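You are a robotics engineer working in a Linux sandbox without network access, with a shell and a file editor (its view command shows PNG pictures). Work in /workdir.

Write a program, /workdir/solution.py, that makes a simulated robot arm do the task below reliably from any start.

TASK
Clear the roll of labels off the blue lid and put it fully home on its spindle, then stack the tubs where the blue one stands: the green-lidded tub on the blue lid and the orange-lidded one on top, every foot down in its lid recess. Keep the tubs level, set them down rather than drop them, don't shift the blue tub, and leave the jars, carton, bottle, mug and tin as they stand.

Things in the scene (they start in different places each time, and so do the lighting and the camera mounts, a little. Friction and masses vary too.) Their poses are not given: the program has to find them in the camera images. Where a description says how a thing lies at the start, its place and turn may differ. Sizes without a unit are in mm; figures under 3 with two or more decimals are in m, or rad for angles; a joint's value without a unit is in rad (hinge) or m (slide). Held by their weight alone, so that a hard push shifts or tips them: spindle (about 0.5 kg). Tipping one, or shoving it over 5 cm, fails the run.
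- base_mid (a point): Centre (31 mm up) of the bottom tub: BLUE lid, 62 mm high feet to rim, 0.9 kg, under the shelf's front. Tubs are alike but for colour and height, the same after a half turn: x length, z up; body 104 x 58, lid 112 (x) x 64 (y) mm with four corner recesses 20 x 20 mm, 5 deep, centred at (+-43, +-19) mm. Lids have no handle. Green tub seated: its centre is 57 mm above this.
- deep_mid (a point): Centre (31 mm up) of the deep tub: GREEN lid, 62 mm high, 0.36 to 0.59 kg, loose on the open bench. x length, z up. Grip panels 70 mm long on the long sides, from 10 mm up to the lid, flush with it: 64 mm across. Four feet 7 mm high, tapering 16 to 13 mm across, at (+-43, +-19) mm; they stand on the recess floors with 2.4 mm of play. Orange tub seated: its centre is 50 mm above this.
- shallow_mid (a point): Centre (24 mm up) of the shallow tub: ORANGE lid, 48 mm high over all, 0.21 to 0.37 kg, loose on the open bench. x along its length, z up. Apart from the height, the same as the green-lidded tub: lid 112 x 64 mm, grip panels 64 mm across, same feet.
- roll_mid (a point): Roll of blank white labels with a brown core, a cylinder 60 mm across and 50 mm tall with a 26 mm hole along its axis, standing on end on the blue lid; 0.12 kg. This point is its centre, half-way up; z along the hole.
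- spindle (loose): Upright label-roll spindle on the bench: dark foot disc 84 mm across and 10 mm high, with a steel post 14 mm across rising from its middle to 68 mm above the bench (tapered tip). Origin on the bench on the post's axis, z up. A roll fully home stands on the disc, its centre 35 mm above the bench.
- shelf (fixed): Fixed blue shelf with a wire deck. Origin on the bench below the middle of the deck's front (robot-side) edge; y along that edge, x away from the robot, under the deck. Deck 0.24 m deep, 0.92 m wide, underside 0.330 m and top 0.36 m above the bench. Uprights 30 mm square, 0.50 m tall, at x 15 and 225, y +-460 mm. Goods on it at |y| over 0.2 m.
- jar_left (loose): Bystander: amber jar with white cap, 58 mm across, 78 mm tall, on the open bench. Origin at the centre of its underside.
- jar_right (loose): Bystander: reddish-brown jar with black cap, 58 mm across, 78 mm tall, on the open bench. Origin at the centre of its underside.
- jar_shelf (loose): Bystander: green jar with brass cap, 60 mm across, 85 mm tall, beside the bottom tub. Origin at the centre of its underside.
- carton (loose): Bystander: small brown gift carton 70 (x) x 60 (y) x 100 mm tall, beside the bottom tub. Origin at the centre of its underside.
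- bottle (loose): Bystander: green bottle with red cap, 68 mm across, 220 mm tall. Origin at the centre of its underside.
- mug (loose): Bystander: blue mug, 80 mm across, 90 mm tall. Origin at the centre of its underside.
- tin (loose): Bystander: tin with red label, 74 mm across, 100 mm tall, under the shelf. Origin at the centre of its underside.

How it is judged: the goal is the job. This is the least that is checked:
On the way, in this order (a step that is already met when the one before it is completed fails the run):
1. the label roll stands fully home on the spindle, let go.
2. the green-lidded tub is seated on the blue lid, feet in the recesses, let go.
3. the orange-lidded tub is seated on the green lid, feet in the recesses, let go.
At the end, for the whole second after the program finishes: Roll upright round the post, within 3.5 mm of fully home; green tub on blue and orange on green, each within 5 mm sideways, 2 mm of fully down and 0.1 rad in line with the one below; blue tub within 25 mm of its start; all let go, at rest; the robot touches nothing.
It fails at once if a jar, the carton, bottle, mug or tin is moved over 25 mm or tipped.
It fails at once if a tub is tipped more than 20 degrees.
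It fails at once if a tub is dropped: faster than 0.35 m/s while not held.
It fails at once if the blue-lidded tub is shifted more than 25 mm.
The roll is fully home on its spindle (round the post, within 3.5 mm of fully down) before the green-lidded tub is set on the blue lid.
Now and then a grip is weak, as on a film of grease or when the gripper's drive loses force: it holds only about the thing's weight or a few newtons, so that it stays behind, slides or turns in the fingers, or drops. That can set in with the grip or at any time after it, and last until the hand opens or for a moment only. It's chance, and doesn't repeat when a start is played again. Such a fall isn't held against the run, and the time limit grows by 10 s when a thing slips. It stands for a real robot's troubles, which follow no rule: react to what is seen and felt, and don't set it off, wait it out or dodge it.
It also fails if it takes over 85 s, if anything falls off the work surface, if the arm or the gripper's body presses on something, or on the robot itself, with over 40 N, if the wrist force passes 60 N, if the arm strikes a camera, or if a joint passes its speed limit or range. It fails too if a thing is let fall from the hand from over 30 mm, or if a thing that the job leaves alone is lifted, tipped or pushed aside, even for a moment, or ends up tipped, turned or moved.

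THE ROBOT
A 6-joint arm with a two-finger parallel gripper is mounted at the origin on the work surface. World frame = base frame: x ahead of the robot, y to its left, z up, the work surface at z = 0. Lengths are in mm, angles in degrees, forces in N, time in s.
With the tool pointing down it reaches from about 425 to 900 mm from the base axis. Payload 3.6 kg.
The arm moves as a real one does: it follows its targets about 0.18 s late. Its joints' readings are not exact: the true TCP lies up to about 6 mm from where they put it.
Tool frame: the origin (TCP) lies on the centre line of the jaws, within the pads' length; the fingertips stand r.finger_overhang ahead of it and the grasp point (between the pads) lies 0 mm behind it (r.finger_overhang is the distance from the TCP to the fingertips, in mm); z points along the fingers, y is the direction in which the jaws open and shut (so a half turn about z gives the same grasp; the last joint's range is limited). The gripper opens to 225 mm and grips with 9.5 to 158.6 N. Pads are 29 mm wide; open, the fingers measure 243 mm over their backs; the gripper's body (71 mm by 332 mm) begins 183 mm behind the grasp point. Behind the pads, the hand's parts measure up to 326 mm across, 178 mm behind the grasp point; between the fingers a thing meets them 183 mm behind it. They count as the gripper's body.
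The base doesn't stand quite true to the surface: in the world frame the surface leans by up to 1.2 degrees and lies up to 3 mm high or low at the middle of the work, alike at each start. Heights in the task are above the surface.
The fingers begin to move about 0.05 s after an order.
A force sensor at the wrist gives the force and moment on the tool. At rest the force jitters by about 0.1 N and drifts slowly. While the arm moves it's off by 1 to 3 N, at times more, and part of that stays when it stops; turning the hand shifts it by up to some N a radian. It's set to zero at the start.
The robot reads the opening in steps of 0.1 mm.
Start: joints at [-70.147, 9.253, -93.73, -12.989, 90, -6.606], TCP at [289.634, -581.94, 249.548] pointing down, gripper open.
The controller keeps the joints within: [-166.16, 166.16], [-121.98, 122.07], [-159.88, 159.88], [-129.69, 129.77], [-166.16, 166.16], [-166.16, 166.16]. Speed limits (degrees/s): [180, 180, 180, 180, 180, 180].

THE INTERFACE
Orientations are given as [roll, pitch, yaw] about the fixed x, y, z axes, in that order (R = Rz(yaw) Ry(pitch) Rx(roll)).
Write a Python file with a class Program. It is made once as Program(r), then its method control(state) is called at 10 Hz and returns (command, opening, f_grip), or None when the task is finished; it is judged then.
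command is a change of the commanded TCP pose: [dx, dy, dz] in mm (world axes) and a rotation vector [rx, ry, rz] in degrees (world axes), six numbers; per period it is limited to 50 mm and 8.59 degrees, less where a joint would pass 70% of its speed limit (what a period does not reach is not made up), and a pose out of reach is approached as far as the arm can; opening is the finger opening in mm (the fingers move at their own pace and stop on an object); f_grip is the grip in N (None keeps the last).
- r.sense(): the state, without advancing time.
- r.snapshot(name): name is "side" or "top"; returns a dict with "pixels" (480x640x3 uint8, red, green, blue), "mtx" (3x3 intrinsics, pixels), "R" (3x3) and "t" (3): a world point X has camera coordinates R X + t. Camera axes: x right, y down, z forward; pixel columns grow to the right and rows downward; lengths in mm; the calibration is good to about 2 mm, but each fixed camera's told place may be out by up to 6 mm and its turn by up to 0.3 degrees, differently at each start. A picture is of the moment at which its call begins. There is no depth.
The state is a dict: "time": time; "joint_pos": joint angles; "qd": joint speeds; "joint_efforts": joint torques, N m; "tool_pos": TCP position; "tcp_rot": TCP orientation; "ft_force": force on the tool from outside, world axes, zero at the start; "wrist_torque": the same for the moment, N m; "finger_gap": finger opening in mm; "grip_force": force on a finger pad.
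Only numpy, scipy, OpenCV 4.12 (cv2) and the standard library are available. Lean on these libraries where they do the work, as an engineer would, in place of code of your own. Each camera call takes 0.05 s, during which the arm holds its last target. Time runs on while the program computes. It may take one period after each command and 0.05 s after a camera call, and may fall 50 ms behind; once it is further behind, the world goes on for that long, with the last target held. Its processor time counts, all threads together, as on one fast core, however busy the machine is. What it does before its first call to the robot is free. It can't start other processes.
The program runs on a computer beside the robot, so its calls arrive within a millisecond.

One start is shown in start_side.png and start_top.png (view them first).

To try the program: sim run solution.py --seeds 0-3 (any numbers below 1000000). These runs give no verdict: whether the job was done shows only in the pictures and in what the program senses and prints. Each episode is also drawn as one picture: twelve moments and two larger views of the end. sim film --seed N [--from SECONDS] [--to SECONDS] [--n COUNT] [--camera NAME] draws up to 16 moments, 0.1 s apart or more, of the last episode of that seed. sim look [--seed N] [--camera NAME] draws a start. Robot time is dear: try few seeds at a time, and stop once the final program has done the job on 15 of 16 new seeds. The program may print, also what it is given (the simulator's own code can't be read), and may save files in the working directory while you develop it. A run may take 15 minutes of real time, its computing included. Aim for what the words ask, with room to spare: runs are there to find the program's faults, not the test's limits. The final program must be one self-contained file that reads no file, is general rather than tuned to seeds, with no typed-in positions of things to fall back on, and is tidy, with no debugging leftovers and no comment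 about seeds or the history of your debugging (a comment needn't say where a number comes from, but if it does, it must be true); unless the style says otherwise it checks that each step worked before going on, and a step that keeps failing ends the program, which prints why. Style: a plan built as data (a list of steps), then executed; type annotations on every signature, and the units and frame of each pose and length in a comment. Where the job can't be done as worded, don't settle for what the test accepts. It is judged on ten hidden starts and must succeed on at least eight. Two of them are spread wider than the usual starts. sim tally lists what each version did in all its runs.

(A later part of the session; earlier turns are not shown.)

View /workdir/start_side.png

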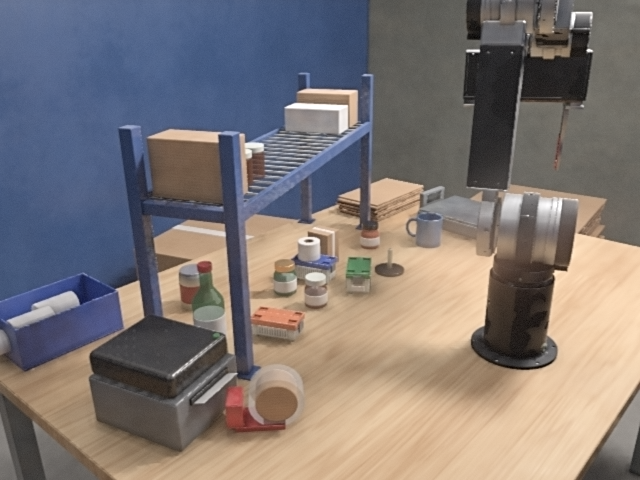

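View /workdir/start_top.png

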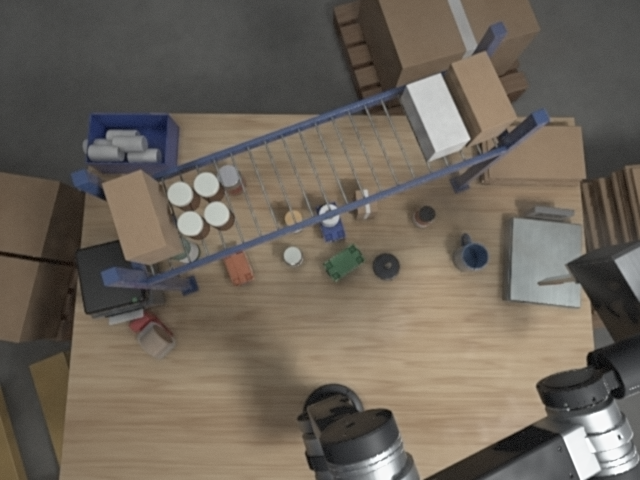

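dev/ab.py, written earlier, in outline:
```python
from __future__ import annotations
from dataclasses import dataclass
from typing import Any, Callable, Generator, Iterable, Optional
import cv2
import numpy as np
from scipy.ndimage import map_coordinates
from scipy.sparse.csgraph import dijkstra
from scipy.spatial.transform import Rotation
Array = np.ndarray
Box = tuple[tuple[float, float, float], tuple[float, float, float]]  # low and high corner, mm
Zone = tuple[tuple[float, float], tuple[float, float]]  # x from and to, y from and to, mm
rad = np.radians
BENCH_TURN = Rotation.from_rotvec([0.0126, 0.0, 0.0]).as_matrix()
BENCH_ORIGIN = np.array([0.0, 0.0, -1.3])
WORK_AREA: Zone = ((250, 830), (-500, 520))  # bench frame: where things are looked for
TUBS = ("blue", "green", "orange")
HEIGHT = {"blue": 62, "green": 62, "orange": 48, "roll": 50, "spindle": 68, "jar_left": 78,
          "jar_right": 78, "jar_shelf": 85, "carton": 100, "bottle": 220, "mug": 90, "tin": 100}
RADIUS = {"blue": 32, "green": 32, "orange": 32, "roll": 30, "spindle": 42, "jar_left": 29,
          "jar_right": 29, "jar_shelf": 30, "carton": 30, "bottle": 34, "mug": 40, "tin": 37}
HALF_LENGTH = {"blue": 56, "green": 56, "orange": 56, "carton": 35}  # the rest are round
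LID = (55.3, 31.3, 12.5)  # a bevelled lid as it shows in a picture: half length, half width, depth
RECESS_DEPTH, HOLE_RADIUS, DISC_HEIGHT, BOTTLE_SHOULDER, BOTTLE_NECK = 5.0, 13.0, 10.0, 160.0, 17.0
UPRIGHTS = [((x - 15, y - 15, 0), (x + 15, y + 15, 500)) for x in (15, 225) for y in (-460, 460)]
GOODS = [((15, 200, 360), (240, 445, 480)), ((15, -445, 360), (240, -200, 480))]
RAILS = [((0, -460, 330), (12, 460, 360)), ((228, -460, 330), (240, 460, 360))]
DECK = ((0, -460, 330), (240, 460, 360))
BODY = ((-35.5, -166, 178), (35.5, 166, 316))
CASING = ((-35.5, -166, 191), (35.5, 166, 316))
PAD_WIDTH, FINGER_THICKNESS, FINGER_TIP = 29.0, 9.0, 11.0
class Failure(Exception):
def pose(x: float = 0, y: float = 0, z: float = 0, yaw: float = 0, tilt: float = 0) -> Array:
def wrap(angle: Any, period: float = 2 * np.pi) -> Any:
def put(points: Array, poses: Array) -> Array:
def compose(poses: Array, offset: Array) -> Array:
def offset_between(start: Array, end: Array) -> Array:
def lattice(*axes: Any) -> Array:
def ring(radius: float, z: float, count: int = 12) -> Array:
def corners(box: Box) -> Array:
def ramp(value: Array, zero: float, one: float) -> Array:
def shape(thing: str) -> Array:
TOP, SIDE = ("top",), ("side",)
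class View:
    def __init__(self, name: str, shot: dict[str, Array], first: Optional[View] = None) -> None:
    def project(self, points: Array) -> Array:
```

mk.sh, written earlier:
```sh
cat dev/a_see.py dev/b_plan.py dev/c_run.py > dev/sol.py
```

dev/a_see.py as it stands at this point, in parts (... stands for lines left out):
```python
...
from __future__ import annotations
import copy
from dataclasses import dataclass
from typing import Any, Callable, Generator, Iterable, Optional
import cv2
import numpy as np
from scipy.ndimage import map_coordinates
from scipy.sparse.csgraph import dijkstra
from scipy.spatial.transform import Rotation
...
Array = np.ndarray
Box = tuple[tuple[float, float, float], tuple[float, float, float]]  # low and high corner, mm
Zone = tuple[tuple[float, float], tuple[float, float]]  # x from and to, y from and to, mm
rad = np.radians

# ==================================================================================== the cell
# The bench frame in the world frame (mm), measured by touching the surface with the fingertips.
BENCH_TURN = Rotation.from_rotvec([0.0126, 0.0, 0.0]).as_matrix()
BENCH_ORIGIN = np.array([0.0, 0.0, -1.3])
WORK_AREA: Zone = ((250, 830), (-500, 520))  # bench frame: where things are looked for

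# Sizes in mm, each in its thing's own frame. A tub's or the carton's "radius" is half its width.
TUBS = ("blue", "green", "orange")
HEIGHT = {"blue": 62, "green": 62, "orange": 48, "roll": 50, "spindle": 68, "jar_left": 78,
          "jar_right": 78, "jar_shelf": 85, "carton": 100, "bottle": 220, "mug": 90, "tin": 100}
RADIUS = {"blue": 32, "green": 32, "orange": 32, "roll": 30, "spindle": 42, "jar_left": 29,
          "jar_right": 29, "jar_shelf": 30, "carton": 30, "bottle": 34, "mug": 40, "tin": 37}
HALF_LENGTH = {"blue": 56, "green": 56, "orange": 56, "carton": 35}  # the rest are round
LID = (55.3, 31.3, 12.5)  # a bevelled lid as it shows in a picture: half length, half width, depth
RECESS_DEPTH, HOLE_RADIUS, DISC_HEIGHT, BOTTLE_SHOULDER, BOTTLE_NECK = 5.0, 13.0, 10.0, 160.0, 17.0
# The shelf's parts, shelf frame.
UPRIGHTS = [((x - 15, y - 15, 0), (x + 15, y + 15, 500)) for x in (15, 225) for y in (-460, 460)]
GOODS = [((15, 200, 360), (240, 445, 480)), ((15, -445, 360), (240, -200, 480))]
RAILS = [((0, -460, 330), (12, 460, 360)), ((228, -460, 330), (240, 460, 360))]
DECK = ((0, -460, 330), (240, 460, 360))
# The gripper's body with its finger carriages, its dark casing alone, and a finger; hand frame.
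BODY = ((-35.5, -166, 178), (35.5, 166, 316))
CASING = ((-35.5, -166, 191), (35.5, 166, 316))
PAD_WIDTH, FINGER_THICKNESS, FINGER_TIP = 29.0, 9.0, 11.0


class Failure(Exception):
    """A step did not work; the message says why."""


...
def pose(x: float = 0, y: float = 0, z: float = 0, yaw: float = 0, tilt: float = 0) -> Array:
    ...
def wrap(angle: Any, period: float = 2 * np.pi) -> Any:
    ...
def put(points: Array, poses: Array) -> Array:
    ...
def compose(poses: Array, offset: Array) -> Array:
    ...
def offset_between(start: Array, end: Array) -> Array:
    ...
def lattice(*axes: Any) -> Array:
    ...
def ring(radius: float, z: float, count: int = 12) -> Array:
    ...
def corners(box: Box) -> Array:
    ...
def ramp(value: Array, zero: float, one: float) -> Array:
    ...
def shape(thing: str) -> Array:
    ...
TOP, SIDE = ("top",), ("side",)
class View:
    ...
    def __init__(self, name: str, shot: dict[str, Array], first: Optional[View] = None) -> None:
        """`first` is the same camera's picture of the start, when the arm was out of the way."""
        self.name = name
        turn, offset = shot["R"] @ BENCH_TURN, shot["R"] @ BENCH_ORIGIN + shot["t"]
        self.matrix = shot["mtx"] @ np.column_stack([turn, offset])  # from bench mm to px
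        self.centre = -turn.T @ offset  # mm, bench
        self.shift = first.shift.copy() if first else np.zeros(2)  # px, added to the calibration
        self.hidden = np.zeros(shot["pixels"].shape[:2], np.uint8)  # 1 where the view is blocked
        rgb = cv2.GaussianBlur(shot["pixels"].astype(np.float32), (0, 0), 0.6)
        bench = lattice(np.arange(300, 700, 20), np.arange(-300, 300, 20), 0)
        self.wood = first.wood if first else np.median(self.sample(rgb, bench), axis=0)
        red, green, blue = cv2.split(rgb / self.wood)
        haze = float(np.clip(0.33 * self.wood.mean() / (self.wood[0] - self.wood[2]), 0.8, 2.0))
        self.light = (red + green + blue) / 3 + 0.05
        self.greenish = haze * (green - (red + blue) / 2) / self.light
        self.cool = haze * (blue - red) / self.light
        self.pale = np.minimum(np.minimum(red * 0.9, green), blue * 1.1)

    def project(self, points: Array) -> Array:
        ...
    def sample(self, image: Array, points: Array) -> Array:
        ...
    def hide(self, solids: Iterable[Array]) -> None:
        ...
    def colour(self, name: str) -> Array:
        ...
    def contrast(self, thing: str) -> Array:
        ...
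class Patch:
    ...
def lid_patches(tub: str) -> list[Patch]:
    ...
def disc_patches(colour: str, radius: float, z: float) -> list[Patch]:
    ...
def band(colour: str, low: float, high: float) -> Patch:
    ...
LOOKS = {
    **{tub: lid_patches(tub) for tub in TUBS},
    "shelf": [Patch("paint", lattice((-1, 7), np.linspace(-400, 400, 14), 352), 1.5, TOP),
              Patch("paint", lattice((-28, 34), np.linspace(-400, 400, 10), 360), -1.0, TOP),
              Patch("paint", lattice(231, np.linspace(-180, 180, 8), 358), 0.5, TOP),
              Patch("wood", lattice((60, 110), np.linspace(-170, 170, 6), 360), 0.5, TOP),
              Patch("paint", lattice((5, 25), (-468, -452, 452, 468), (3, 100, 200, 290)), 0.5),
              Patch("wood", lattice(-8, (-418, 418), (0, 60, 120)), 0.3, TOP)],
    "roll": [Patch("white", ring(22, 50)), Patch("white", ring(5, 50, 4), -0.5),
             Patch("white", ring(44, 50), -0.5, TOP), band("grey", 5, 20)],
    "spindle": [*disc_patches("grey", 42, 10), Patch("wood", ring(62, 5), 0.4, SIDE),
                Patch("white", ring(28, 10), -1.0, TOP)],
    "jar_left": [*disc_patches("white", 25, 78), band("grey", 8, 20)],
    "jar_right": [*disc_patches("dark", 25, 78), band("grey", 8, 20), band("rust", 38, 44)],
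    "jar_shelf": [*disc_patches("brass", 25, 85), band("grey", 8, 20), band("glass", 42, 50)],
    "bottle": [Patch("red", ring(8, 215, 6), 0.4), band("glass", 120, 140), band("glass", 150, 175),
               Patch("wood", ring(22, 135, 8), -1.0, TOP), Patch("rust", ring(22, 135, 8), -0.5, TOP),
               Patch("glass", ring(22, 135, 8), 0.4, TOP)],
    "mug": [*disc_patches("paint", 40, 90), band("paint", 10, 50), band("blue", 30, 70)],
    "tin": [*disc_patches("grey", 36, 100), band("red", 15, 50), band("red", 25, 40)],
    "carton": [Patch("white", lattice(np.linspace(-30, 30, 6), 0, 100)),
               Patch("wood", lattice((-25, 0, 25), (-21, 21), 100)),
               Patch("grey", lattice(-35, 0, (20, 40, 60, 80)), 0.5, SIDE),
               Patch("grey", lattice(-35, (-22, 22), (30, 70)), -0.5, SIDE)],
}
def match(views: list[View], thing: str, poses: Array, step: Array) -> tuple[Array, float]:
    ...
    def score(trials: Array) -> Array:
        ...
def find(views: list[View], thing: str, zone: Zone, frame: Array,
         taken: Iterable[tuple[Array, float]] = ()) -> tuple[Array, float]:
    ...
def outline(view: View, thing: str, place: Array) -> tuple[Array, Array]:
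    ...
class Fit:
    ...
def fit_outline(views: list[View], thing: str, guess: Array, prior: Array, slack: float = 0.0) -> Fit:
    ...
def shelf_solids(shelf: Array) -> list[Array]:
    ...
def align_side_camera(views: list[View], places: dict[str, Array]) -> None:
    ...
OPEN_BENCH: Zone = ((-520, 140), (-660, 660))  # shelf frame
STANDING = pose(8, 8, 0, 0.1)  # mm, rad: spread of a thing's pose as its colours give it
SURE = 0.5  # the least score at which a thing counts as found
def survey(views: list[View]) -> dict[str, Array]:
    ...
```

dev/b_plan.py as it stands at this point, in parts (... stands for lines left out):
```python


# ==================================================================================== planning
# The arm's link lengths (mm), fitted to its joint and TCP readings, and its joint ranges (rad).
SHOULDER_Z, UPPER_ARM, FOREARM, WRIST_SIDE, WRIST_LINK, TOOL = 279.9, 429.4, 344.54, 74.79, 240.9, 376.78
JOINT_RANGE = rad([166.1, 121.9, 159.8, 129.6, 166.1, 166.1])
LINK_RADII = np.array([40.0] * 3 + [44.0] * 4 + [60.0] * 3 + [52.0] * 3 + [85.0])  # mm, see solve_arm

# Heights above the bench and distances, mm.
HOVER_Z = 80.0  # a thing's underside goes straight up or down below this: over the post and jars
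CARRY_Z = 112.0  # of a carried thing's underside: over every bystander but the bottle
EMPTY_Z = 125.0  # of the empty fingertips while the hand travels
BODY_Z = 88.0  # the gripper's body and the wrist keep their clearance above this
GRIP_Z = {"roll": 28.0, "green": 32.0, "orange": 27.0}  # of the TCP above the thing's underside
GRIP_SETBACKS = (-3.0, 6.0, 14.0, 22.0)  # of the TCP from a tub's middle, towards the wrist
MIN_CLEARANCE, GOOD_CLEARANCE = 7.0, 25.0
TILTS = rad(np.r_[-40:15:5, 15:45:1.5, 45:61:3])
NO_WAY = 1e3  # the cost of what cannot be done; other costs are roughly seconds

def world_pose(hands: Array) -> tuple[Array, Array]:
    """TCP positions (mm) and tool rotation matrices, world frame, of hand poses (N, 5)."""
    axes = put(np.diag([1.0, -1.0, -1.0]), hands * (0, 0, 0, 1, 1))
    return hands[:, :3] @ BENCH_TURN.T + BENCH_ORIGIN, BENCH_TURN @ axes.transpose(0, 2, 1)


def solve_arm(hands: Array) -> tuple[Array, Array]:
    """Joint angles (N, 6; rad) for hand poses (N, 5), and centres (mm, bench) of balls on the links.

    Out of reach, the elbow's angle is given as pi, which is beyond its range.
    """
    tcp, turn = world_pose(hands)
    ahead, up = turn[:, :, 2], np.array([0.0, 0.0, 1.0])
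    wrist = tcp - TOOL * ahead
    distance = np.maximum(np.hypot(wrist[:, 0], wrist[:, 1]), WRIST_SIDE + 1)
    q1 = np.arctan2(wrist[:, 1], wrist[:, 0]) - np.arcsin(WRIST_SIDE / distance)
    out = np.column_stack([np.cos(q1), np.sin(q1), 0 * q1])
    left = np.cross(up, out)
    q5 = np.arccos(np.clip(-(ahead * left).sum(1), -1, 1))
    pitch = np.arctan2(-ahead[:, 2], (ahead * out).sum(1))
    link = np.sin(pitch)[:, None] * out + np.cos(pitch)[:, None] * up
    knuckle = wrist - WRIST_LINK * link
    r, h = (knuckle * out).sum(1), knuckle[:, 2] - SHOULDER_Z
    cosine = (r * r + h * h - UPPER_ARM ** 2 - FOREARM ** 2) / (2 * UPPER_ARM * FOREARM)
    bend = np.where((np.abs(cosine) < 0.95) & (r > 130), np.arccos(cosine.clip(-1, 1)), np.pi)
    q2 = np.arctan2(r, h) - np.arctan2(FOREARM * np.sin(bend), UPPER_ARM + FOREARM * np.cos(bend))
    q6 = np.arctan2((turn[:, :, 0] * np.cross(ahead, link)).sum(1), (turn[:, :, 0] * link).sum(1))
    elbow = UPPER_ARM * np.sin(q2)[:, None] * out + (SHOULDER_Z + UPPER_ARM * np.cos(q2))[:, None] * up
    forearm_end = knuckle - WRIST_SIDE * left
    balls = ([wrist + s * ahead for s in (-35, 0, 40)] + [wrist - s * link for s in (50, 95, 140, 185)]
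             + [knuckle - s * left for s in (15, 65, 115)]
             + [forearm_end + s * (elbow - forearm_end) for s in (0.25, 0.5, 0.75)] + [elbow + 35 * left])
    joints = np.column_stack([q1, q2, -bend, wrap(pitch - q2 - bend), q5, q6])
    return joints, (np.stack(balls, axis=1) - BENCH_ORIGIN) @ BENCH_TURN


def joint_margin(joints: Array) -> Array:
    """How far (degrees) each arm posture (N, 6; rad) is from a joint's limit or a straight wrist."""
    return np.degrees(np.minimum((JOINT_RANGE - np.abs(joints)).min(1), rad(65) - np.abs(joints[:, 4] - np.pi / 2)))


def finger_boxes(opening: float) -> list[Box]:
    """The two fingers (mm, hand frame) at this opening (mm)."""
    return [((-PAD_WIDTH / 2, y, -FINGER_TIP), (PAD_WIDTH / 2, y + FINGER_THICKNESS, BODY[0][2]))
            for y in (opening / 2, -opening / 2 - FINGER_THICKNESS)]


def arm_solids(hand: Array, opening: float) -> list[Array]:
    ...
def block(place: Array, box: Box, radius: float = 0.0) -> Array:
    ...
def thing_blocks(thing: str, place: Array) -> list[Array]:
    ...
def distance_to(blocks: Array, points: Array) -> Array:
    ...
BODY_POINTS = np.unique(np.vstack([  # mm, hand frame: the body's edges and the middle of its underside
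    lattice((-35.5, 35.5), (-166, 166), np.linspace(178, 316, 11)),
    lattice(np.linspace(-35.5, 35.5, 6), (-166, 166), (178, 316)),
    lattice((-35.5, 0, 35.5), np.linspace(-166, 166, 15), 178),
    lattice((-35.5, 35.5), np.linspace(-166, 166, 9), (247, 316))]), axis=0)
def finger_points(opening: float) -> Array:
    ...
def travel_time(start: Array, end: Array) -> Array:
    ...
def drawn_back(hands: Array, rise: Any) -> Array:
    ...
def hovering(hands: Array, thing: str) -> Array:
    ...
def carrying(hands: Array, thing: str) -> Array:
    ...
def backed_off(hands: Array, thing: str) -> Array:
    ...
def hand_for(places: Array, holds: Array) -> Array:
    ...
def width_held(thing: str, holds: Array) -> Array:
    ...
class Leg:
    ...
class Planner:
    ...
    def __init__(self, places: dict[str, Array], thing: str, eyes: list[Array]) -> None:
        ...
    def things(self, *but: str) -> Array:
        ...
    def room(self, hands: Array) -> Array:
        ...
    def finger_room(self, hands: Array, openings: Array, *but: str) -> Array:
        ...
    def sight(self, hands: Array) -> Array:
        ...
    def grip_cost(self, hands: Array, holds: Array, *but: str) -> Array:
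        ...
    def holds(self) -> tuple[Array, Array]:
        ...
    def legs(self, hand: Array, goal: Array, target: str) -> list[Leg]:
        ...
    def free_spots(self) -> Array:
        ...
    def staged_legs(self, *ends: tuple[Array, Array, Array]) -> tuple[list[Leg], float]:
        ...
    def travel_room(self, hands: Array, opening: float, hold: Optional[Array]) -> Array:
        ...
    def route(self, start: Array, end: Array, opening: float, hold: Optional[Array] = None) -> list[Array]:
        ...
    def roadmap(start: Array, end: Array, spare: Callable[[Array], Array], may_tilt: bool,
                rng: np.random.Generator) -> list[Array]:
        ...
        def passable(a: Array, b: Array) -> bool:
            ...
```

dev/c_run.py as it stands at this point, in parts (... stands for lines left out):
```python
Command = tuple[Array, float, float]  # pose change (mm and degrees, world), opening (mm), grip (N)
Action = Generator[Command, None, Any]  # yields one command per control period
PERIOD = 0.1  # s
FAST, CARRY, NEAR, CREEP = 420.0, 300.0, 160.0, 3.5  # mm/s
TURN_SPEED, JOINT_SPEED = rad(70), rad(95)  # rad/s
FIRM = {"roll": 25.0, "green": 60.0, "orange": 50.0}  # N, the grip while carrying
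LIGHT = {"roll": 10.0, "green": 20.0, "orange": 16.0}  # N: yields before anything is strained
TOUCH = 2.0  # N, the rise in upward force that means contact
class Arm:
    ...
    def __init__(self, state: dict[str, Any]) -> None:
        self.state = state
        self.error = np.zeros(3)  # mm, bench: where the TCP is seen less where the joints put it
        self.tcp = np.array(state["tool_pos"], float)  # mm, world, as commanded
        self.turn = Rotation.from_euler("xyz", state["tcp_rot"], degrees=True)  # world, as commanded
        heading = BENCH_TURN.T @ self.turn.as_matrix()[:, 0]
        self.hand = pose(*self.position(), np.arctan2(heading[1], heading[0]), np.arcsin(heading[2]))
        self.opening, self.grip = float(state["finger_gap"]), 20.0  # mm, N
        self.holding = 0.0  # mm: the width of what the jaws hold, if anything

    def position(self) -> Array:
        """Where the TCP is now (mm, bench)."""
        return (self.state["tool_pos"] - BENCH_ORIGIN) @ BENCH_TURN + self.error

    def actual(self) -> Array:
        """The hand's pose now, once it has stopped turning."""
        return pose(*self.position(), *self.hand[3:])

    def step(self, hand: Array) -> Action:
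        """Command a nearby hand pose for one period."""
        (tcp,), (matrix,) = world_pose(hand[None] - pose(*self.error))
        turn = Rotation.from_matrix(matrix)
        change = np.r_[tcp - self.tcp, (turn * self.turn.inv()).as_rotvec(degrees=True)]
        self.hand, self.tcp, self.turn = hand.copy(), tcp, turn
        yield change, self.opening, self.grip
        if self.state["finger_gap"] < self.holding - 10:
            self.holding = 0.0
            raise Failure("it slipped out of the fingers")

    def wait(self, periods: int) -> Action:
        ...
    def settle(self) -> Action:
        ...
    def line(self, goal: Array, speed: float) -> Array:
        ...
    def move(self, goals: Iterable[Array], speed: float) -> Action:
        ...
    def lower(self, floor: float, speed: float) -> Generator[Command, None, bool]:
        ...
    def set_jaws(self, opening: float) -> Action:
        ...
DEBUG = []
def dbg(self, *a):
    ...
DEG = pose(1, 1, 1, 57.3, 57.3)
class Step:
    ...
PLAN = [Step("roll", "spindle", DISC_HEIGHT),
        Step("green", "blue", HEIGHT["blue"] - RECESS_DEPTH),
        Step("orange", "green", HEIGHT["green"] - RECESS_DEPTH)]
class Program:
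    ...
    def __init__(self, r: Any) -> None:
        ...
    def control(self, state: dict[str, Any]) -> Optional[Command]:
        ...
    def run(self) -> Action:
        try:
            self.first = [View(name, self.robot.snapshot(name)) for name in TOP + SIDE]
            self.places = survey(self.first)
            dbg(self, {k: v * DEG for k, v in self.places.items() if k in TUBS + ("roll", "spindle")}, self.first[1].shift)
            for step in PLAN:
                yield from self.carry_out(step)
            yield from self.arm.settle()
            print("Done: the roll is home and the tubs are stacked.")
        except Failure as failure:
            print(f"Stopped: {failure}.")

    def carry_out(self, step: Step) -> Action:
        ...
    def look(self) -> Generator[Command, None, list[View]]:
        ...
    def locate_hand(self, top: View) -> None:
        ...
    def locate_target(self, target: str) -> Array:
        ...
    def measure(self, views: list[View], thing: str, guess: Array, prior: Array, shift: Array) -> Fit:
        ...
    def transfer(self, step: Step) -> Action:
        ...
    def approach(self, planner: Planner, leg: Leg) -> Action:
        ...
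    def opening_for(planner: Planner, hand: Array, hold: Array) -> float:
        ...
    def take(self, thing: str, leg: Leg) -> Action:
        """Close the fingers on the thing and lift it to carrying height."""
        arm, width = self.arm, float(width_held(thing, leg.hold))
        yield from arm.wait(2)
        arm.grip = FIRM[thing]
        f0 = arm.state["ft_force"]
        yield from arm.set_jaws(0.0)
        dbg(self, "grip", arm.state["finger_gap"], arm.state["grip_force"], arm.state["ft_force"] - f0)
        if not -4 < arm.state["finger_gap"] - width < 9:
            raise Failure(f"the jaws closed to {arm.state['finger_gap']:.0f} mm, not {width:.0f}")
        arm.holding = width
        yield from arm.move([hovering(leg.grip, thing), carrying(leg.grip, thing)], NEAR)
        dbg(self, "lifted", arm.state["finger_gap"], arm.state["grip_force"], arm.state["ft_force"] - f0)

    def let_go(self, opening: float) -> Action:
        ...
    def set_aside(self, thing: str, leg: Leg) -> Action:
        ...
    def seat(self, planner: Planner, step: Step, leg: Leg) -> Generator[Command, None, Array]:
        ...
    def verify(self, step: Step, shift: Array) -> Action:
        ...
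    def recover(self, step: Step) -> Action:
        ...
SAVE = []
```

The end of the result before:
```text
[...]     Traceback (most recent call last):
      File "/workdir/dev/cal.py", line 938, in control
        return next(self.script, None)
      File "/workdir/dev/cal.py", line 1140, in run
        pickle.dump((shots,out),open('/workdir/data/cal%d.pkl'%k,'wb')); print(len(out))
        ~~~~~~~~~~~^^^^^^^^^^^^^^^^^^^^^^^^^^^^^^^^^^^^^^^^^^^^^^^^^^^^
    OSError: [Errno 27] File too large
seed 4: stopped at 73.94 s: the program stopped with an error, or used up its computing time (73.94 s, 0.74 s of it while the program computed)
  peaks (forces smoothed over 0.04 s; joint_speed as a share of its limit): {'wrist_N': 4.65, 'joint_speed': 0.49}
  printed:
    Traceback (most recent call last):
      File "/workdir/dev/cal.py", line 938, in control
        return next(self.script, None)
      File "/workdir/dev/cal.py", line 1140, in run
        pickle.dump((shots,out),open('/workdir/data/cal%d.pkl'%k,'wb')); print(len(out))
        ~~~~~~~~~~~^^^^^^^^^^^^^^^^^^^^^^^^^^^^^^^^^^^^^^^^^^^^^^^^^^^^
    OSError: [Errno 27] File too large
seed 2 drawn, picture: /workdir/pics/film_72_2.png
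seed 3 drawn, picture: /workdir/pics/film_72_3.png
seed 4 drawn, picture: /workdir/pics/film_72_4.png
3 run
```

```bash
cd /workdir; ls -la data/cal*; wc -l dev/?_*.py; cat > dev/salv.py <<'E'
import pickle,numpy as np
def salvage(k):
    u=pickle._Unpickler(open(f'/workdir/data/cal{k}.pkl','rb'))
    try: u.load()
    except Exception as e: pass
    items=[x for s in u.metastack+[u.stack] for x in s]
    shots=items[0]; out=[x for x in items if isinstance(x,tuple) and len(x)==3 and isinstance(x[1],dict) and 'joint_pos' in x[1]]
    return shots,out
if __name__=='__main__':
    for k in range(3): s,o=salvage(k); print(len(s),len(o))
E
python3 dev/salv.py
```

```text
-rw-r--r-- 1 agent agent 67108864 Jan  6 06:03 data/cal0.pkl
  431 dev/a_see.py
  369 dev/b_plan.py
  325 dev/c_run.py
 1125 total
2 35
Traceback (most recent call last):
  File "/workdir/dev/salv.py", line 10, in <module>
    for k in range(3): s,o=salvage(k); print(len(s),len(o))
                           ~~~~~~~^^^
  File "/workdir/dev/salv.py", line 3, in salvage
    u=pickle._Unpickler(open(f'/workdir/data/cal{k}.pkl','rb'))
                        ~~~~^^^^^^^^^^^^^^^^^^^^^^^^^^^^^^^^^^
FileNotFoundError: [Errno 2] No such file or directory: '/workdir/data/cal1.pkl'
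```

```bash
cd /workdir; cat > dev/bundle.py <<'E'
import sys; sys.path.insert(0,'dev')
from ab import *
from salv import salvage
from scipy.optimize import least_squares
np.set_printoptions(precision=2,suppress=True,linewidth=200)
shots,out=salvage(0)
first=[View(n,s) for n,s in zip(TOP+SIDE,shots)]
IM=[[View(f.name,s,f) for f,s in zip(first,o[2])] for o in out]
IM=[[v[0].contrast('hand'),-v[1].light*.8] for v in IM]
Q=np.radians([o[1]['joint_pos'] for o in out]);TQ=np.array([o[1]['joint_efforts'] for o in out])
def fk(Q,dl=np.zeros(6)):
    R=Rotation.identity(len(Q));p=np.zeros((len(Q),3))
    for i,(ax,t) in enumerate((((0,0,1),(0,0,279.9)),((0,1,0),(0,0,429.4+dl[0])),((0,-1,0),(0,0,344.54+dl[1])),((0,1,0),(0,74.79+dl[2],240.9+dl[3])),((0,0,1),(0,0,0)),((0,-1,0),(0,-376.78,0)))):
        R=R*Rotation.from_rotvec(Q[:,i:i+1]*ax);p=p+R.apply(t)
    return p,R.as_matrix()@np.array([[0,-1,0],[0,0,-1],[1,0,0]])@np.diag([1,-1,-1])
print(np.abs(fk(Q)[0]-[o[1]['tool_pos'] for o in out]).max())
SG=corners(((-1,-1,0),(1,1,1)))
# x: dq6(deg), dims4, cam 12, links4, compliance 3, casing offset 2
def proj(x,idx,cam,U):
    dq=rad(x[:6])+np.r_[0,x[26:29],0,0]*TQ*1e-4
    p,R=fk(Q+dq,x[22:26]);L=np.c_[U[:,0]*(35.5+x[6])+x[29],U[:,1]*(166+x[7])+x[30],191+x[8]+U[:,2]*(125+x[9]-x[8])]
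    W=p[idx]+np.einsum('nij,nj->ni',R[idx],L);s=shots[cam];c=x[10+6*cam:16+6*cam]
    C=Rotation.from_rotvec(rad(c[3:])).apply(W@s['R'].T+s['t']+c[:3])@s['mtx'].T
    return C[:,:2]/C[:,2:]
def measure(x,reach):
    M=[]
    for cam in (0,1):
        I=[];UU=[];N=[];T=[]
        for i in range(len(Q)):
            uv=proj(x,np.full(8,i),cam,SG);h=cv2.convexHull(uv.astype(np.float32),returnPoints=False).ravel()
            for a,b in zip(h,np.roll(h,-1)):
                d=uv[b]-uv[a];l=np.linalg.norm(d)
                if l<12: continue
                s=np.arange(4,l-4,4)/l;U=SG[a]+s[:,None]*(SG[b]-SG[a]);n=np.array([d[1],-d[0]])/l
                c=proj(x,np.full(len(U),i),cam,U);ac=np.arange(-reach-.75,reach+.76,.25);li=c[:,None]+ac[:,None]*n
                pr=map_coordinates(IM[i][cam],[li[...,1],li[...,0]],order=1,mode='nearest');f=pr[:,:-6]-pr[:,6:];pk=f.max(1);cr=np.maximum(f-.75*pk[:,None],1e-9);e=cr@ac[3:-3]/cr.sum(1)
                ok=(pk>.08)&(np.maximum(f[:,0],f[:,-1])<.9*pk)
                I+=[i]*ok.sum();UU+=list(U[ok]);N+=[n]*ok.sum();T+=list((c@n+e)[ok])
        M.append((np.array(I),np.array(UU),np.array(N),np.array(T)))
    return M
for name,sl,sc in (('none',.001,.001),('offsets',.001,.001),('links',1.5,.001),('compl',.001,1.),('all',1.5,1.)):
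    sig=np.r_[[.001 if name=='none' else .4]*6,[3]*4,[3.5]*3,[.17]*3,[3.5]*3,[.17]*3,[sl]*4,[sc]*3,[.5]*2]
    x=np.zeros(31)
    for reach,fs in ((6,2),(3,1),(2,.5),(1.5,.3)):
        M=measure(x,reach)
        def res(x): return np.concatenate([(proj(x,I,cam,U)*N).sum(1)-T for cam,(I,U,N,T) in enumerate(M)])
        for _ in range(4):
            r=res(x);J=np.array([(res(x+1e-4*e)-r)/1e-4 for e in np.eye(31)]).T;w=1/(1+(r/fs)**2)/1.0
            A=J.T@(w[:,None]*J)+np.diag(sig**-2);x=x-np.linalg.solve(A,J.T@(w*r)+x/sig**2)
    r=res(x);print(name,len(r),np.median(np.abs(r[:len(M[0][0])])).round(3),np.median(np.abs(r[len(M[0][0]):])).round(3),'dq',x[:6].round(3).tolist(),'+-',np.sqrt(np.diag(np.linalg.inv(A)))[:6],'\n dims',x[6:10],'cam',x[10:22],x[22:])
    dq=rad(x[:6])+np.r_[0,x[26:29],0,0]*TQ*1e-4;d=fk(Q+dq,x[22:26])[0]-fk(Q)[0];print(' tcp err',d.mean(0),d.std(0),np.linalg.norm(d,axis=1).max())
    P=np.array([[340,-330,5.4],[560,-330,5.6],[340,-280,6.1],[560,0,9.8],[430,110,11.1],[550,220,12.55],[550,-190,7.4]]);h=np.c_[(P-BENCH_ORIGIN)@BENCH_TURN,0*P[:,:2]];q=solve_arm(h)[0]
    if sc<.01: print(' touch',((fk(q+rad(x[:6]),x[22:26])[0]-fk(q)[0]+P)@BENCH_TURN)[:,2]-11)
E
export OMP_NUM_THREADS=1 OPENBLAS_NUM_THREADS=1; python3 dev/bundle.py
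```

```text
4.831690603168681e-13
none 2751 0.274 0.326 dq [-0.0, 0.0, -0.0, 0.0, -0.0, -0.0] +- [0. 0. 0. 0. 0. 0.] 
 dims [-0.   -0.63  3.8   4.03] cam [ 0.53 -1.75 -2.24 -0.16  0.24  0.05 -1.04  0.49  7.16  0.09  0.04 -0.19] [ 0.   -0.   -0.   -0.    0.   -0.   -0.    0.2   0.09]
 tcp err [-0. -0. -0.] [0. 0. 0.] 0.0005160698242567896
 touch [-1.44 -1.24 -1.37 -1.2  -1.29 -1.22 -1.21]
offsets 2981 0.216 0.22 dq [-0.237, -0.055, -0.379, 0.169, -0.147, -0.599] +- [0.11 0.1  0.08 0.1  0.08 0.05] 
 dims [ 0.04 -1.27  4.38  5.22] cam [-1.26 -3.16 -8.13 -0.1   0.21 -0.06 -2.48  1.15  3.68  0.22 -0.03 -0.12] [ 0.   -0.   -0.    0.    0.   -0.   -0.    0.16 -0.2 ]
 tcp err [-3.99 -2.22 -4.01] [1.14 1.83 0.36] 6.867443960444751
 touch [-4.2  -4.26 -4.1  -4.07 -4.02 -4.14 -4.11]
links 2994 0.216 0.224 dq [-0.186, 0.082, -0.409, 0.014, -0.121, -0.559] +- [0.12 0.13 0.09 0.13 0.08 0.08] 
 dims [ 0.12 -1.01  4.13  5.1 ] cam [-1.32 -2.76 -6.31 -0.12  0.22 -0.05 -1.88  1.34  4.89  0.22 -0.03 -0.13] [ 1.41  0.11 -0.31  0.45  0.    0.   -0.    0.09 -0.12]
 tcp err [-3.3  -2.04 -3.39] [1.04 1.51 0.31] 5.799203034845583
 touch [-3.6  -4.24 -3.4  -3.73 -3.31 -3.9  -3.85]
compl 2983 0.22 0.211 dq [-0.238, -0.038, -0.39, 0.155, -0.162, -0.592] +- [0.11 0.1  0.08 0.11 0.08 0.05] 
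 dims [ 0.03 -1.3   4.33  5.21] cam [-1.2  -3.27 -8.26 -0.1   0.2  -0.06 -2.57  0.97  3.71  0.22 -0.03 -0.11] [ 0.   -0.   -0.    0.    0.18 -0.02 -0.12  0.14 -0.23]
 tcp err [-4.07 -2.31 -4.01] [1.18 1.87 0.41] 7.050052053056217
all 3000 0.22 0.228 dq [-0.197, 0.084, -0.437, 0.017, -0.13, -0.557] +- [0.12 0.13 0.09 0.13 0.08 0.08] 
 dims [ 0.12 -1.05  4.22  5.06] cam [-1.27 -2.84 -6.56 -0.12  0.21 -0.06 -1.96  1.12  5.31  0.21 -0.03 -0.13] [ 1.32  0.05 -0.27  0.54  0.19  0.02  0.04  0.06 -0.15]
 tcp err [-3.43 -2.14 -3.4 ] [1.07 1.56 0.37] 6.090085232723095
```

```bash
cd /workdir; rm data/cal0.pkl.bak 2>/dev/null; cat > dev/ed.py <<'E'
class Ed:
    def __init__(s,f): s.f='/workdir/dev/'+f; s.s=open(s.f).read()
    def rep(s,a,b,n=1):
        assert s.s.count(a)>=1,a
        assert n==0 or s.s.count(a)==n,(s.s.count(a),a)
        s.s=s.s.replace(a,b); return s
    def cut(s,a,b,new):
        i=s.s.index(a); j=s.s.index(b,i) if b else len(s.s); s.s=s.s[:i]+new+s.s[j:]; return s
    def save(s): open(s.f,'w').write(s.s)
E
python3 - <<'E'
import sys; sys.path.insert(0,'dev')
from ed import Ed
e=Ed('a_see.py')
e.rep('0.0, -1.3]','0.0, -4.1]').rep('(35.5, 166, 316))\nCASING = ((-35.5, -166, 191), (35.5, 166, 316))','(35.5, 166, 321))\nCASING = ((-35.5, -164.7, 195.4), (35.5, 164.7, 321.2))').save()
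e=Ed('b_plan.py')
e.rep('316','321',0)
e.rep('LINK_RADII = np','# True joint angles less their readings (rad), fitted to pictures of the gripper in many postures.\nJOINT_ERRORS = rad([-0.237, -0.055, -0.379, 0.169, -0.147, -0.599])\nLINK_RADII = np')
e.rep('''def solve_arm(''','''def tool_pose(joints: Array) -> tuple[Array, Rotation]:
    """The TCP's position (mm) and the tool's rotation, world frame, at these joint angles (rad)."""
    axes = np.array([(0, 0, 1), (0, 1, 0), (0, -1, 0), (0, 1, 0), (0, 0, 1), (0, -1, 0)])
    links = ((0, 0, SHOULDER_Z), (0, 0, UPPER_ARM), (0, 0, FOREARM), (0, WRIST_SIDE, WRIST_LINK), (0, 0, 0), (0, -TOOL, 0))
    tcp, turn = np.zeros(3), np.eye(3)
    for hinge, link in zip(Rotation.from_rotvec(axes * joints[:, None]).as_matrix(), links):
        turn = turn @ hinge
        tcp = tcp + turn @ link
    return tcp, Rotation.from_matrix(turn @ [(0, -1, 0), (0, 0, -1), (1, 0, 0)])


def solve_arm(''')
e.rep('''    Out of reach, the elbow's angle is given as pi, which is beyond its range.
''','''    Out of reach, the elbow comes out straight or fully folded.
''')
e.rep('np.where((np.abs(cosine) < 0.95) & (r > 130), np.arccos(cosine.clip(-1, 1)), np.pi)','np.where(r > 130, np.arccos(cosine.clip(-1, 1)), np.pi)  # nearer in, the wrist meets the base')
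e.cut('def joint_margin','def finger_boxes','''def joint_margin(joints: Array) -> Array:
    """How far (degrees) each posture (N, 6; rad) is from a joint's limit or a singularity."""
    to_limit = (JOINT_RANGE - np.abs(joints - JOINT_ERRORS)).min(1)
    return np.degrees(np.min([to_limit, rad(65) - np.abs(joints[:, 4] - np.pi / 2), -joints[:, 2] - rad(20)], axis=0))


''').save()
e=Ed('c_run.py')
e.rep('''        heading = BENCH_TURN.T @ self.turn.as_matrix()[:, 0]
        self.hand = pose(*self.position(), np.arctan2(heading[1], heading[0]), np.arcsin(heading[2]))
''','''        self.hand = self.actual()  # the pose commanded last
''')
e.cut('    def position(','    def step(','''    def actual(self) -> Array:
        """The hand's pose now (bench frame)."""
        tcp, turn = tool_pose(rad(self.state["joint_pos"]) + JOINT_ERRORS)
        heading = turn.as_matrix()[:, 0] @ BENCH_TURN
        return pose(*(tcp - BENCH_ORIGIN) @ BENCH_TURN + self.error,
                    np.arctan2(heading[1], heading[0]), np.arcsin(heading[2]))

    def position(self) -> Array:
        return self.actual()[:3]

''')
e.rep('''        (tcp,), (matrix,) = world_pose(hand[None] - pose(*self.error))
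        turn = Rotation.from_matrix(matrix)
''','''        joints = solve_arm(hand[None] - pose(*self.error))[0]
        if joint_margin(joints)[0] < 0:
            raise Failure("the next pose is out of reach")
        tcp, turn = tool_pose(joints[0] - JOINT_ERRORS)
''')
e.rep('''        dbg(self, "grip", ''','''        dbg(self, "grip", (arm.actual() - leg.grip) * DEG, ''').rep('''        f0 = arm.state["ft_force"]
''','''        f0 = arm.state["ft_force"]
        dbg(self, "pre", (arm.actual() - leg.grip) * DEG)
''')
e.rep('''            print("Done''','''            dump(self)
            print("Done''').rep('''            print(f"Stopped''','''            dump(self)
            print(f"Stopped''')
e.rep('''        self.name = name''','',0) if False else None
e.s+='''
def dump(self):
    import pickle
    out = [(k, t, [(v.name, v.shot, v.shift, v.wood, np.packbits(v.hidden)) for v in vs], f.place, f.shift) for k, t, vs, f in SAVE[:22]]
    pickle.dump(out, open("/workdir/data/run_%d_%d.pkl" % tuple(self.places["shelf"][:2] + 1000 * self.first[0].centre[:2] % 1000), "wb"))
'''
e.save()
e=Ed('a_see.py'); e.rep('        self.name = name\n','        self.name = name\n        self.shot = shot  #DBG\n').save()
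E
sh dev/mk.sh; sim run dev/sol.py --seeds 0,3,5; ls data/run*
```

```text
seed 0: ran (50.88 s, 0.88 s of it while the program computed)
  peaks (forces smoothed over 0.04 s; joint_speed as a share of its limit): {'wrist_N': 6.24, 'joint_speed': 0.52}
  printed:
    0.0 {'green': array([456.1, -41. ,   0. ,  -2.3,  -0. ]), 'orange': array([ 429.8, -163.6,    0. ,   41.9,   -0. ]), 'roll': array([683.9,  68.6,  62. ,  -3.2,   0. ]), 'blue': array([682.3,  65.9,   0. ,   5. ,   0. ]), 'spindle': array([473.8, 196.3,  -0. ,  -3. ,  -0. ])} [-0.4  3.6]
    0.0 roll [(array([683.9,  68.6,  90. ,  -3.2,  24. ]), array([473.8, 196.3,  38. , -51. ,  24. ]), array([  0.,   0., -28.,   0., -24.]))]
    3.6 hand [659.8  69.5 144.5  -3.1  24. ] [ 2.6 -0.8] [0. 0. 0.] {'top': 0.7056451612903226} [0.2 0.4 0.  0.  0. ]
    4.6 pre [-2.4  0.2  0.7  0.  -0.1]
    5.0 grip [-0.1  0.2  0.6  0.   0.1] 59.184 24.9973700128794 [-1.1 -0.1  0.8]
    5.9 lifted 59.184 24.998564594707204 [ 0.3 -0.1  1.4]
    7.6 target spindle [ 0.1 -0.1 -0.   0.  -0. ] [ 0.1 -0. ] {'top': 0.7619047619047619, 'side': 0.5714285714285714} [0.5 0.6 0.  4.6 0. ]
    8.2   fit roll [-3.   0.3  0.4 -0.  -0. ] {'top': 0.7, 'side': 0.65} [0.3 0.5 0.5 0.7 0. ]
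    8.2 correct [ 3.1 -0.3 -0.  -0.  -0. ]
    13.0 touch True 0.308866114995638 [(38.9, 0.2), (38.5, 0.2), (38.4, 4.2), (38.3, 6.9)] 1.1
    14.9 hand [445.9 229.7 142.9 -51.   24. ] [-0.5  2.9] [ 2.6 -0.8  0. ] {'top': 0.5040322580645161} [0.2 0.3 0.  0.  0. ]
    14.9   fit roll [ 0.6 -0.3  0.5  0.1 -0.3] {'top': 0.86, 'side': 0.87} [0.5 0.3 0.5 2.8 0.6]
    14.9 green [(array([456.1, -41. ,  32. ,  -2.3,   0. ]), array([ 315., -270.,   32.,   40.,    0.]), array([  0.,   0., -32.,   0.,  -0.])), (array([ 317.3, -268.1,   32. ,   40. ,   33. ]), array([685.3,  66.1,  89. ,   5. ,  33. ]), array([ -3.,   0., -32.,   0., -33.]))]
    17.1 hand [456.2 -41.2 143.8  -2.3   0.1] [ 0.5 -0.1] [2.1 2.1 0. ] {'top': 0.4637096774193548} [0.2 0.5 0.  0.  0. ]
    18.4 pre [ 1.6 -2.1  3.1 -0.   0.1]
    18.8 grip [ 0.7 -0.8  1.   0.1  0.1] 63.827999999999996 59.99634146690369 [-0.2 -1.5  3.5]
    20.1 lifted 63.827999999999996 59.99692618846893 [ 0.2 -0.2 -2.3]
    24.4 aside True 0.9459547101858092 [(np.float64(33.6), np.float64(-0.4)), (np.float64(33.3), np.float64(0.1)), (np.float64(32.9), np.float64(2.4)), (np.float64(32.9), np.float64(5.9))]
    25.7 pre [-0.7  4.3 -1.5 -0.2 -0.7]
    26.1 grip [-0.   0.4  0.2 -0.   0. ] 63.827999999999996 59.992868470726535 [ 1.5  0.7 -0.9]
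    27.4 lifted 63.827999999999996 59.9930483289063 [ 0.5 -0.2 -2.2]
    30.7 target blue [-0.1 -0.7  0.  -0.8 -0. ] [0.8 0.1] {'top': 0.85, 'side': 0.9} [1.1 0.3 0.  0.5 0. ]
    31.2   fit green [-1.  -1.  -1.2 -0.  -0.5] {'top': 0.08, 'side': 0.35} [1.9 0.9 0.8 0.7 0.6]
    31.2 correct [ 0.9  0.3  0.  -0.8 -0. ]
    34.4 touch True 1.9838807891731278 [(91.3, -0.0), (91.0, 1.2), (91.0, 3.6), (91.0, 5.6)] 1.2
    35.9 hand [646.1  63.2 152.9   4.2  33. ] [ 0.5 -1.3] [2.6 2.  0. ] {'top': 0.8467741935483871} [0.1 0.3 0.  0.  0. ]
    35.9   fit green [ 1.5 -1.7 -0.3  0.3 -0. ] {'top': 0.6, 'side': 0.73} [1.6 0.4 0.6 0.8 0.5]
    35.9 orange [(array([ 432. , -161.6,   27. ,   41.9,   36. ]), array([685.2,  65.4, 141. ,   4.2,  36. ]), array([ -3.,   0., -27.,   0., -36.]))]
    38.7 hand [ 369.3 -217.6  143.3   41.9   36.1] [-1.8 -1.8] [3.1 0.7 0. ] {'top': 0.5120967741935484} [0.2 0.4 0.  0.  0. ]
    40.3 pre [ 0.1 -3.9  2.6  0.2  0. ]
    40.7 grip [ 0.3 -0.9  0.9  0.1  0. ] 63.827999999999996 50.00066693639383 [-0.5 -1.1  2.2]
    42.0 lifted 63.827999999999996 50.00048338668421 [-0.8 -1.2 -1.6]
    44.4 target green [ 1.9 -1.8  0.   0.5 -0. ] [0.5 0.3] {'top': 0.6666666666666666, 'side': 0.9666666666666667} [0.8 0.4 0.  0.6 0. ]
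    45.0   fit orange [ 3.3  1.8 -1.1 -0.1 -0.1] {'top': 0.12, 'side': 0.33} [1.  1.2 0.8 0.6 0.6]
    45.0 correct [-1.4 -3.6  0.   0.7 -0. ]
    48.1 touch True 1.7495466225841483 [(143.1, -0.2), (142.9, 1.0), (142.8, 2.3), (142.7, 3.7)] 1.0
    49.6 hand [645.9  58.2 195.6   4.9  36. ] [1.8 1.5] [ 1.4 -1.1  0. ] {'top': 0.7903225806451613} [0.1 0.3 0.  0.  0. ]
    49.6   fit orange [ 0.7 -1.1 -0.1  0.3  0.4] {'top': 0.48, 'side': 0.78} [0.8 0.6 0.6 0.9 0.5]
    Done: the roll is home and the tubs are stacked.
seed 3: ran (17.3 s, 0.8 s of it while the program computed)
  peaks (forces smoothed over 0.04 s; joint_speed as a share of its limit): {'wrist_N': 6.62, 'joint_speed': 0.42}
  printed:
    0.0 {'green': array([517.6, 360.7,  -0. , -76.7,  -0. ]), 'orange': array([484.2, 126. ,   0. ,  -0.8,   0. ]), 'roll': array([661.2, -35.9,  62. ,   0.3,  -0. ]), 'blue': array([655.4, -33.3,   0. ,  -9.9,  -0. ]), 'spindle': array([ 501.4, -209.5,    0. ,    0.6,   -0. ])} [-2.8 -0.8]
    0.0 roll [(array([661.2, -35.9,  90. ,   0.3,  22.5]), array([ 501.4, -209.5,   38. ,   24.6,   22.5]), array([  0. ,   0. , -28. ,   0. , -22.5]))]
    3.4 hand [638.6 -36.5 144.5   0.3  22.5] [ 2.2 -2.5] [0. 0. 0.] {'top': 0.6008064516129032} [0.2 0.4 0.  0.  0. ]
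    4.4 pre [-2.3  1.   0.7  0.2 -0.1]
    4.8 grip [-0.  -0.   0.6  0.   0.1] 59.94 25.000453084721812 [-1.   0.5  0.6]
    5.7 lifted 59.94 24.999181877428782 [-0.1  0.6  0.9]
    7.3 target spindle [-0.1 -0.1  0.  -0.1 -0. ] [-0.1 -0.2] {'top': 0.7380952380952381, 'side': 0.6904761904761905} [0.6 0.5 0.  4.6 0. ]
    8.0   fit roll [-1.6 -2.1 -0.3  0.   0. ] {'top': 0.67, 'side': 0.1} [0.3 0.6 1.3 0.7 0. ]
    8.0 correct [ 1.5  2.   0.   0.  -0. ]
    12.8 touch True 0.3285682518932873 [(38.8, -0.0), (38.5, 0.0), (38.4, 4.8), (38.3, 7.4)] 1.2
    14.7 hand [ 462.2 -225.   142.9   24.5   22.5] [-1.  -1.3] [ 2.2 -2.5  0. ] {'top': 0.6693548387096774} [0.2 0.3 0.  0.  0. ]
    14.7   fit roll [-0.9 -0.2  1.9  0.  -0.3] {'top': 0.93, 'side': 0.77} [0.5 0.5 0.7 2.9 0.7]
    14.7 green [(array([527.9, 363.1,  32. ,  13.3,  24. ]), array([465.4, 328.2,  32. , -10. ,  24. ]), array([-10.6,   0. , -32. ,  90. , -24. ])), (array([455.5, 333. ,  32. ,  80. ,  31.5]), array([658.4, -33.8,  89. ,  -9.9,  31.5]), array([ -3. ,   0. , -32. ,   0. , -31.5]))]
    green on blue, try 1: the next pose is out of reach 16.0
    green on blue, try 2: no recovery 16.0
    green on blue, try 3: no recovery 16.0
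    green on blue, try 4: no recovery 16.0
    Stopped: could not put the green on the blue in 4 tries.
seed 5: ran (57.78 s, 0.88 s of it while the program computed)
  peaks (forces smoothed over 0.04 s; joint_speed as a share of its limit): {'wrist_N': 7.79, 'joint_speed': 0.5}
  printed:
    0.0 {'green': array([ 475.3, -270.9,   -0. ,  -60.7,   -0. ]), 'orange': array([528.8, 393. ,   0. , -79.8,  -0. ]), 'roll': array([620.2, -16.7,  62. ,   0.9,   0. ]), 'blue': array([634.5, -22.9,   0. , -10.8,  -0. ]), 'spindle': array([568. ,  89.9,  -0. ,   2.6,  -0. ])} [-1.9  0.2]
    0.0 roll [(array([620.2, -16.7,  90. ,   0.9,  25.5]), array([568. ,  89.9,  38. , -21.4,  25.5]), array([  0. ,   0. , -28. ,   0. , -25.5]))]
    3.4 hand [594.5 -17.7 144.8   1.   25.6] [ 0.6 -0.2] [0. 0. 0.] {'top': 0.7983870967741935} [0.1 0.3 0.  0.  0. ]
    4.3 pre [-3.4  1.5 -0.5 -0.  -0.2]
    4.8 grip [-0.2  0.1  0.3 -0.   0. ] 60.047999999999995 24.998177222760205 [-0.4 -0.2 -1. ]
    5.7 lifted 58.32 24.991198960491374 [-1.3 -0.2 -0.4]
    7.0 target spindle [ 1.8 -1.1  0.   0.2 -0. ] [-0.1 -0.1] {'top': 0.0, 'side': 0.5476190476190477} [3.4 3.7 0.  4.6 0. ]
    7.5   fit roll [ 0.1  0.4 -0.7  0.  -0. ] {'top': 0.32, 'side': 0.42} [0.6 0.5 0.7 0.7 0. ]
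    7.5 correct [ 2.  -0.6  0.  -0.  -0. ]
    11.4 touch True 4.42737651490156 [(43.1, -0.4), (42.7, -0.1), (42.5, 2.1), (42.4, 4.4)] 1.4
    13.4 hand [524.4 105.8 142.9 -21.4  25.5] [0.3 1.4] [ 0.6 -0.2  0. ] {'top': 0.7217741935483871} [0.2 0.2 0.  0.  0. ]
    13.4   fit roll [-0.   0.4  2.2 -0.1  0.1] {'top': 0.87, 'side': 0.81} [0.6 0.3 0.6 2.8 0.7]
    13.4 green [(array([ 476.8, -273.5,   32. ,  -60.7,   22.5]), array([ 598. , -270. ,   32. ,    0. ,   22.5]), array([ -3. ,   0. , -32. ,   0. , -22.5])), (array([ 589., -270.,   32.,    0.,   30.]), array([628.6, -21.8,  89. , -10.8,  30. ]), array([  6.,   0., -32.,   0., -30.]))]
    15.8 hand [ 454.1 -233.6  143.5  -60.7   22.6] [-1.2 -0.1] [0.8 1.3 0. ] {'top': 0.7338709677419355} [0.2 0.3 0.  0.  0. ]
    17.1 pre [-1.2  1.   0.6  0.  -0.2]
    17.4 grip [ 0.  -0.1  0.5  0.   0. ] 63.827999999999996 59.9993759393692 [-2.1  1.6  1.5]
    18.8 lifted 63.827999999999996 59.9991649389267 [ 0.1  0.5 -4. ]
    23.4 aside True -0.13342235411955272 [(np.float64(32.2), np.float64(-0.2)), (np.float64(31.9), np.float64(2.0)), (np.float64(31.9), np.float64(4.6)), (np.float64(31.9), np.float64(6.9))]
    24.4 pre [ 1.   1.5  0.1 -0.2 -0.4]
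    24.9 grip [ 0.3  0.2  0.6 -0.   0.1] 63.827999999999996 59.99755382537842 [1.3 0.7 0.5]
    26.1 lifted 63.827999999999996 59.994564056396484 [-1.  -0.5 -3.5]
    27.9 target blue [-0.6  0.2  0.  -0.8 -0. ] [ 1.  -0.6] {'top': 0.8333333333333334, 'side': 0.65} [1.3 0.3 0.  0.5 0. ]
    28.4   fit green [-0.7 -1.8 -1.5 -0.1  0.2] {'top': 0.12, 'side': 0.42} [2.3 0.8 0.9 0.6 0.6]
    28.4 correct [ 0.1  2.   0.  -0.7 -0. ]
    29.9 touch True 7.870353168150913 [(97.9, 0.9), (97.6, 2.4), (96.9, 0.9)] 0.9
    31.4 hand [594.1 -12.9 159.5 -11.5  30.1] [ 1.  -0.6] [-0.4  1.1  0. ] {'top': 0.842741935483871} [0.1 0.3 0.  0.  0. ]
    31.4   fit green [-0.1 -0.  -1.4 -0.4 -0.4] {'top': 0.58, 'side': 0.87} [1.9 0.4 0.7 0.8 0.5]
    31.4 orange [(array([530. , 393.2,  27. ,  10.2,   5. ]), array([ 455.8, -271. ,   27. ,  -50. ,    5. ]), array([ -1.3,   0. , -27. ,  90. ,  -5. ])), (array([ 450.4, -273.9,   27. ,   40. ,   34.5]), array([628. , -21.4, 141. , -11.6,  34.5]), array([  6. ,   0. , -27. ,   0. , -34.5]))]
    33.6 hand [520.1 390.6 143.5  10.2   5.1] [1.1 0.3] [0.6 0.6 0. ] {'top': 0.5443548387096774} [0.2 0.3 0.  0.  0. ]
    34.9 pre [-0.8  1.9  2.6 -0.   0.1]
    35.3 grip [ 0.1  0.4  0.9 -0.1  0.1] 111.456 49.993523955345154 [-0.9  0.8  2.2]
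    36.6 lifted 111.456 49.996138215065 [-0.3 -0.3 -0.8]
    42.1 aside True 1.2922881590991224 [(np.float64(29.0), np.float64(-0.1)), (np.float64(28.6), np.float64(-0.1)), (np.float64(28.3), np.float64(2.9)), (np.float64(28.3), np.float64(4.0))]
    45.9 hand [ 389.5 -325.1  143.6   40.    34.5] [-1.9  0.6] [1.7 0.9 0. ] {'top': 0.6532258064516129} [0.2 0.4 0.  0.  0. ]
    47.5 pre [-0.2 -4.1  3.   0.2  0. ]
    47.9 grip [ 0.3 -1.   0.9  0.1  0. ] 63.827999999999996 49.999408742878586 [-1.3 -1.4  2.5]
    49.2 lifted 63.827999999999996 49.999946595635265 [-0.2 -0.4 -0.7]
    51.4 target green [-0.2  0.4  0.   0.5 -0. ] [ 0.9 -0.3] {'top': 0.5, 'side': 0.9333333333333333} [0.8 0.5 0.  0.7 0. ]
    52.0   fit orange [ 1.8 -0.8 -1.4  0.1  0.4] {'top': 0.08, 'side': 0.32} [1.2 1.1 0.9 0.7 0.7]
    52.0 correct [-2.   1.2  0.   0.4 -0. ]
    55.0 touch True 2.2650279799661064 [(143.5, -0.1), (143.4, 1.8), (143.3, 3.5), (143.3, 5.4)] 1.8
    56.5 hand [590.8 -12.5 196.1 -11.   34.5] [ 1.  -1.1] [-0.2  1.5  0. ] {'top': 0.8387096774193549} [0.1 0.3 0.  0.  0. ]
    56.5   fit orange [ 1.4 -0.3  0.1  0.7  0.3] {'top': 0.48, 'side': 0.75} [1.  0.5 0.6 0.9 0.6]
    Done: the roll is home and the tubs are stacked.
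seed 0 drawn, picture: /workdir/pics/film_75_0.png
seed 3 drawn, picture: /workdir/pics/film_75_3.png
seed 5 drawn, picture: /workdir/pics/film_75_5.png
3 run
data/run_1094_658.pkl
data/run_939_912.pkl
data/run_998_409.pkl
```

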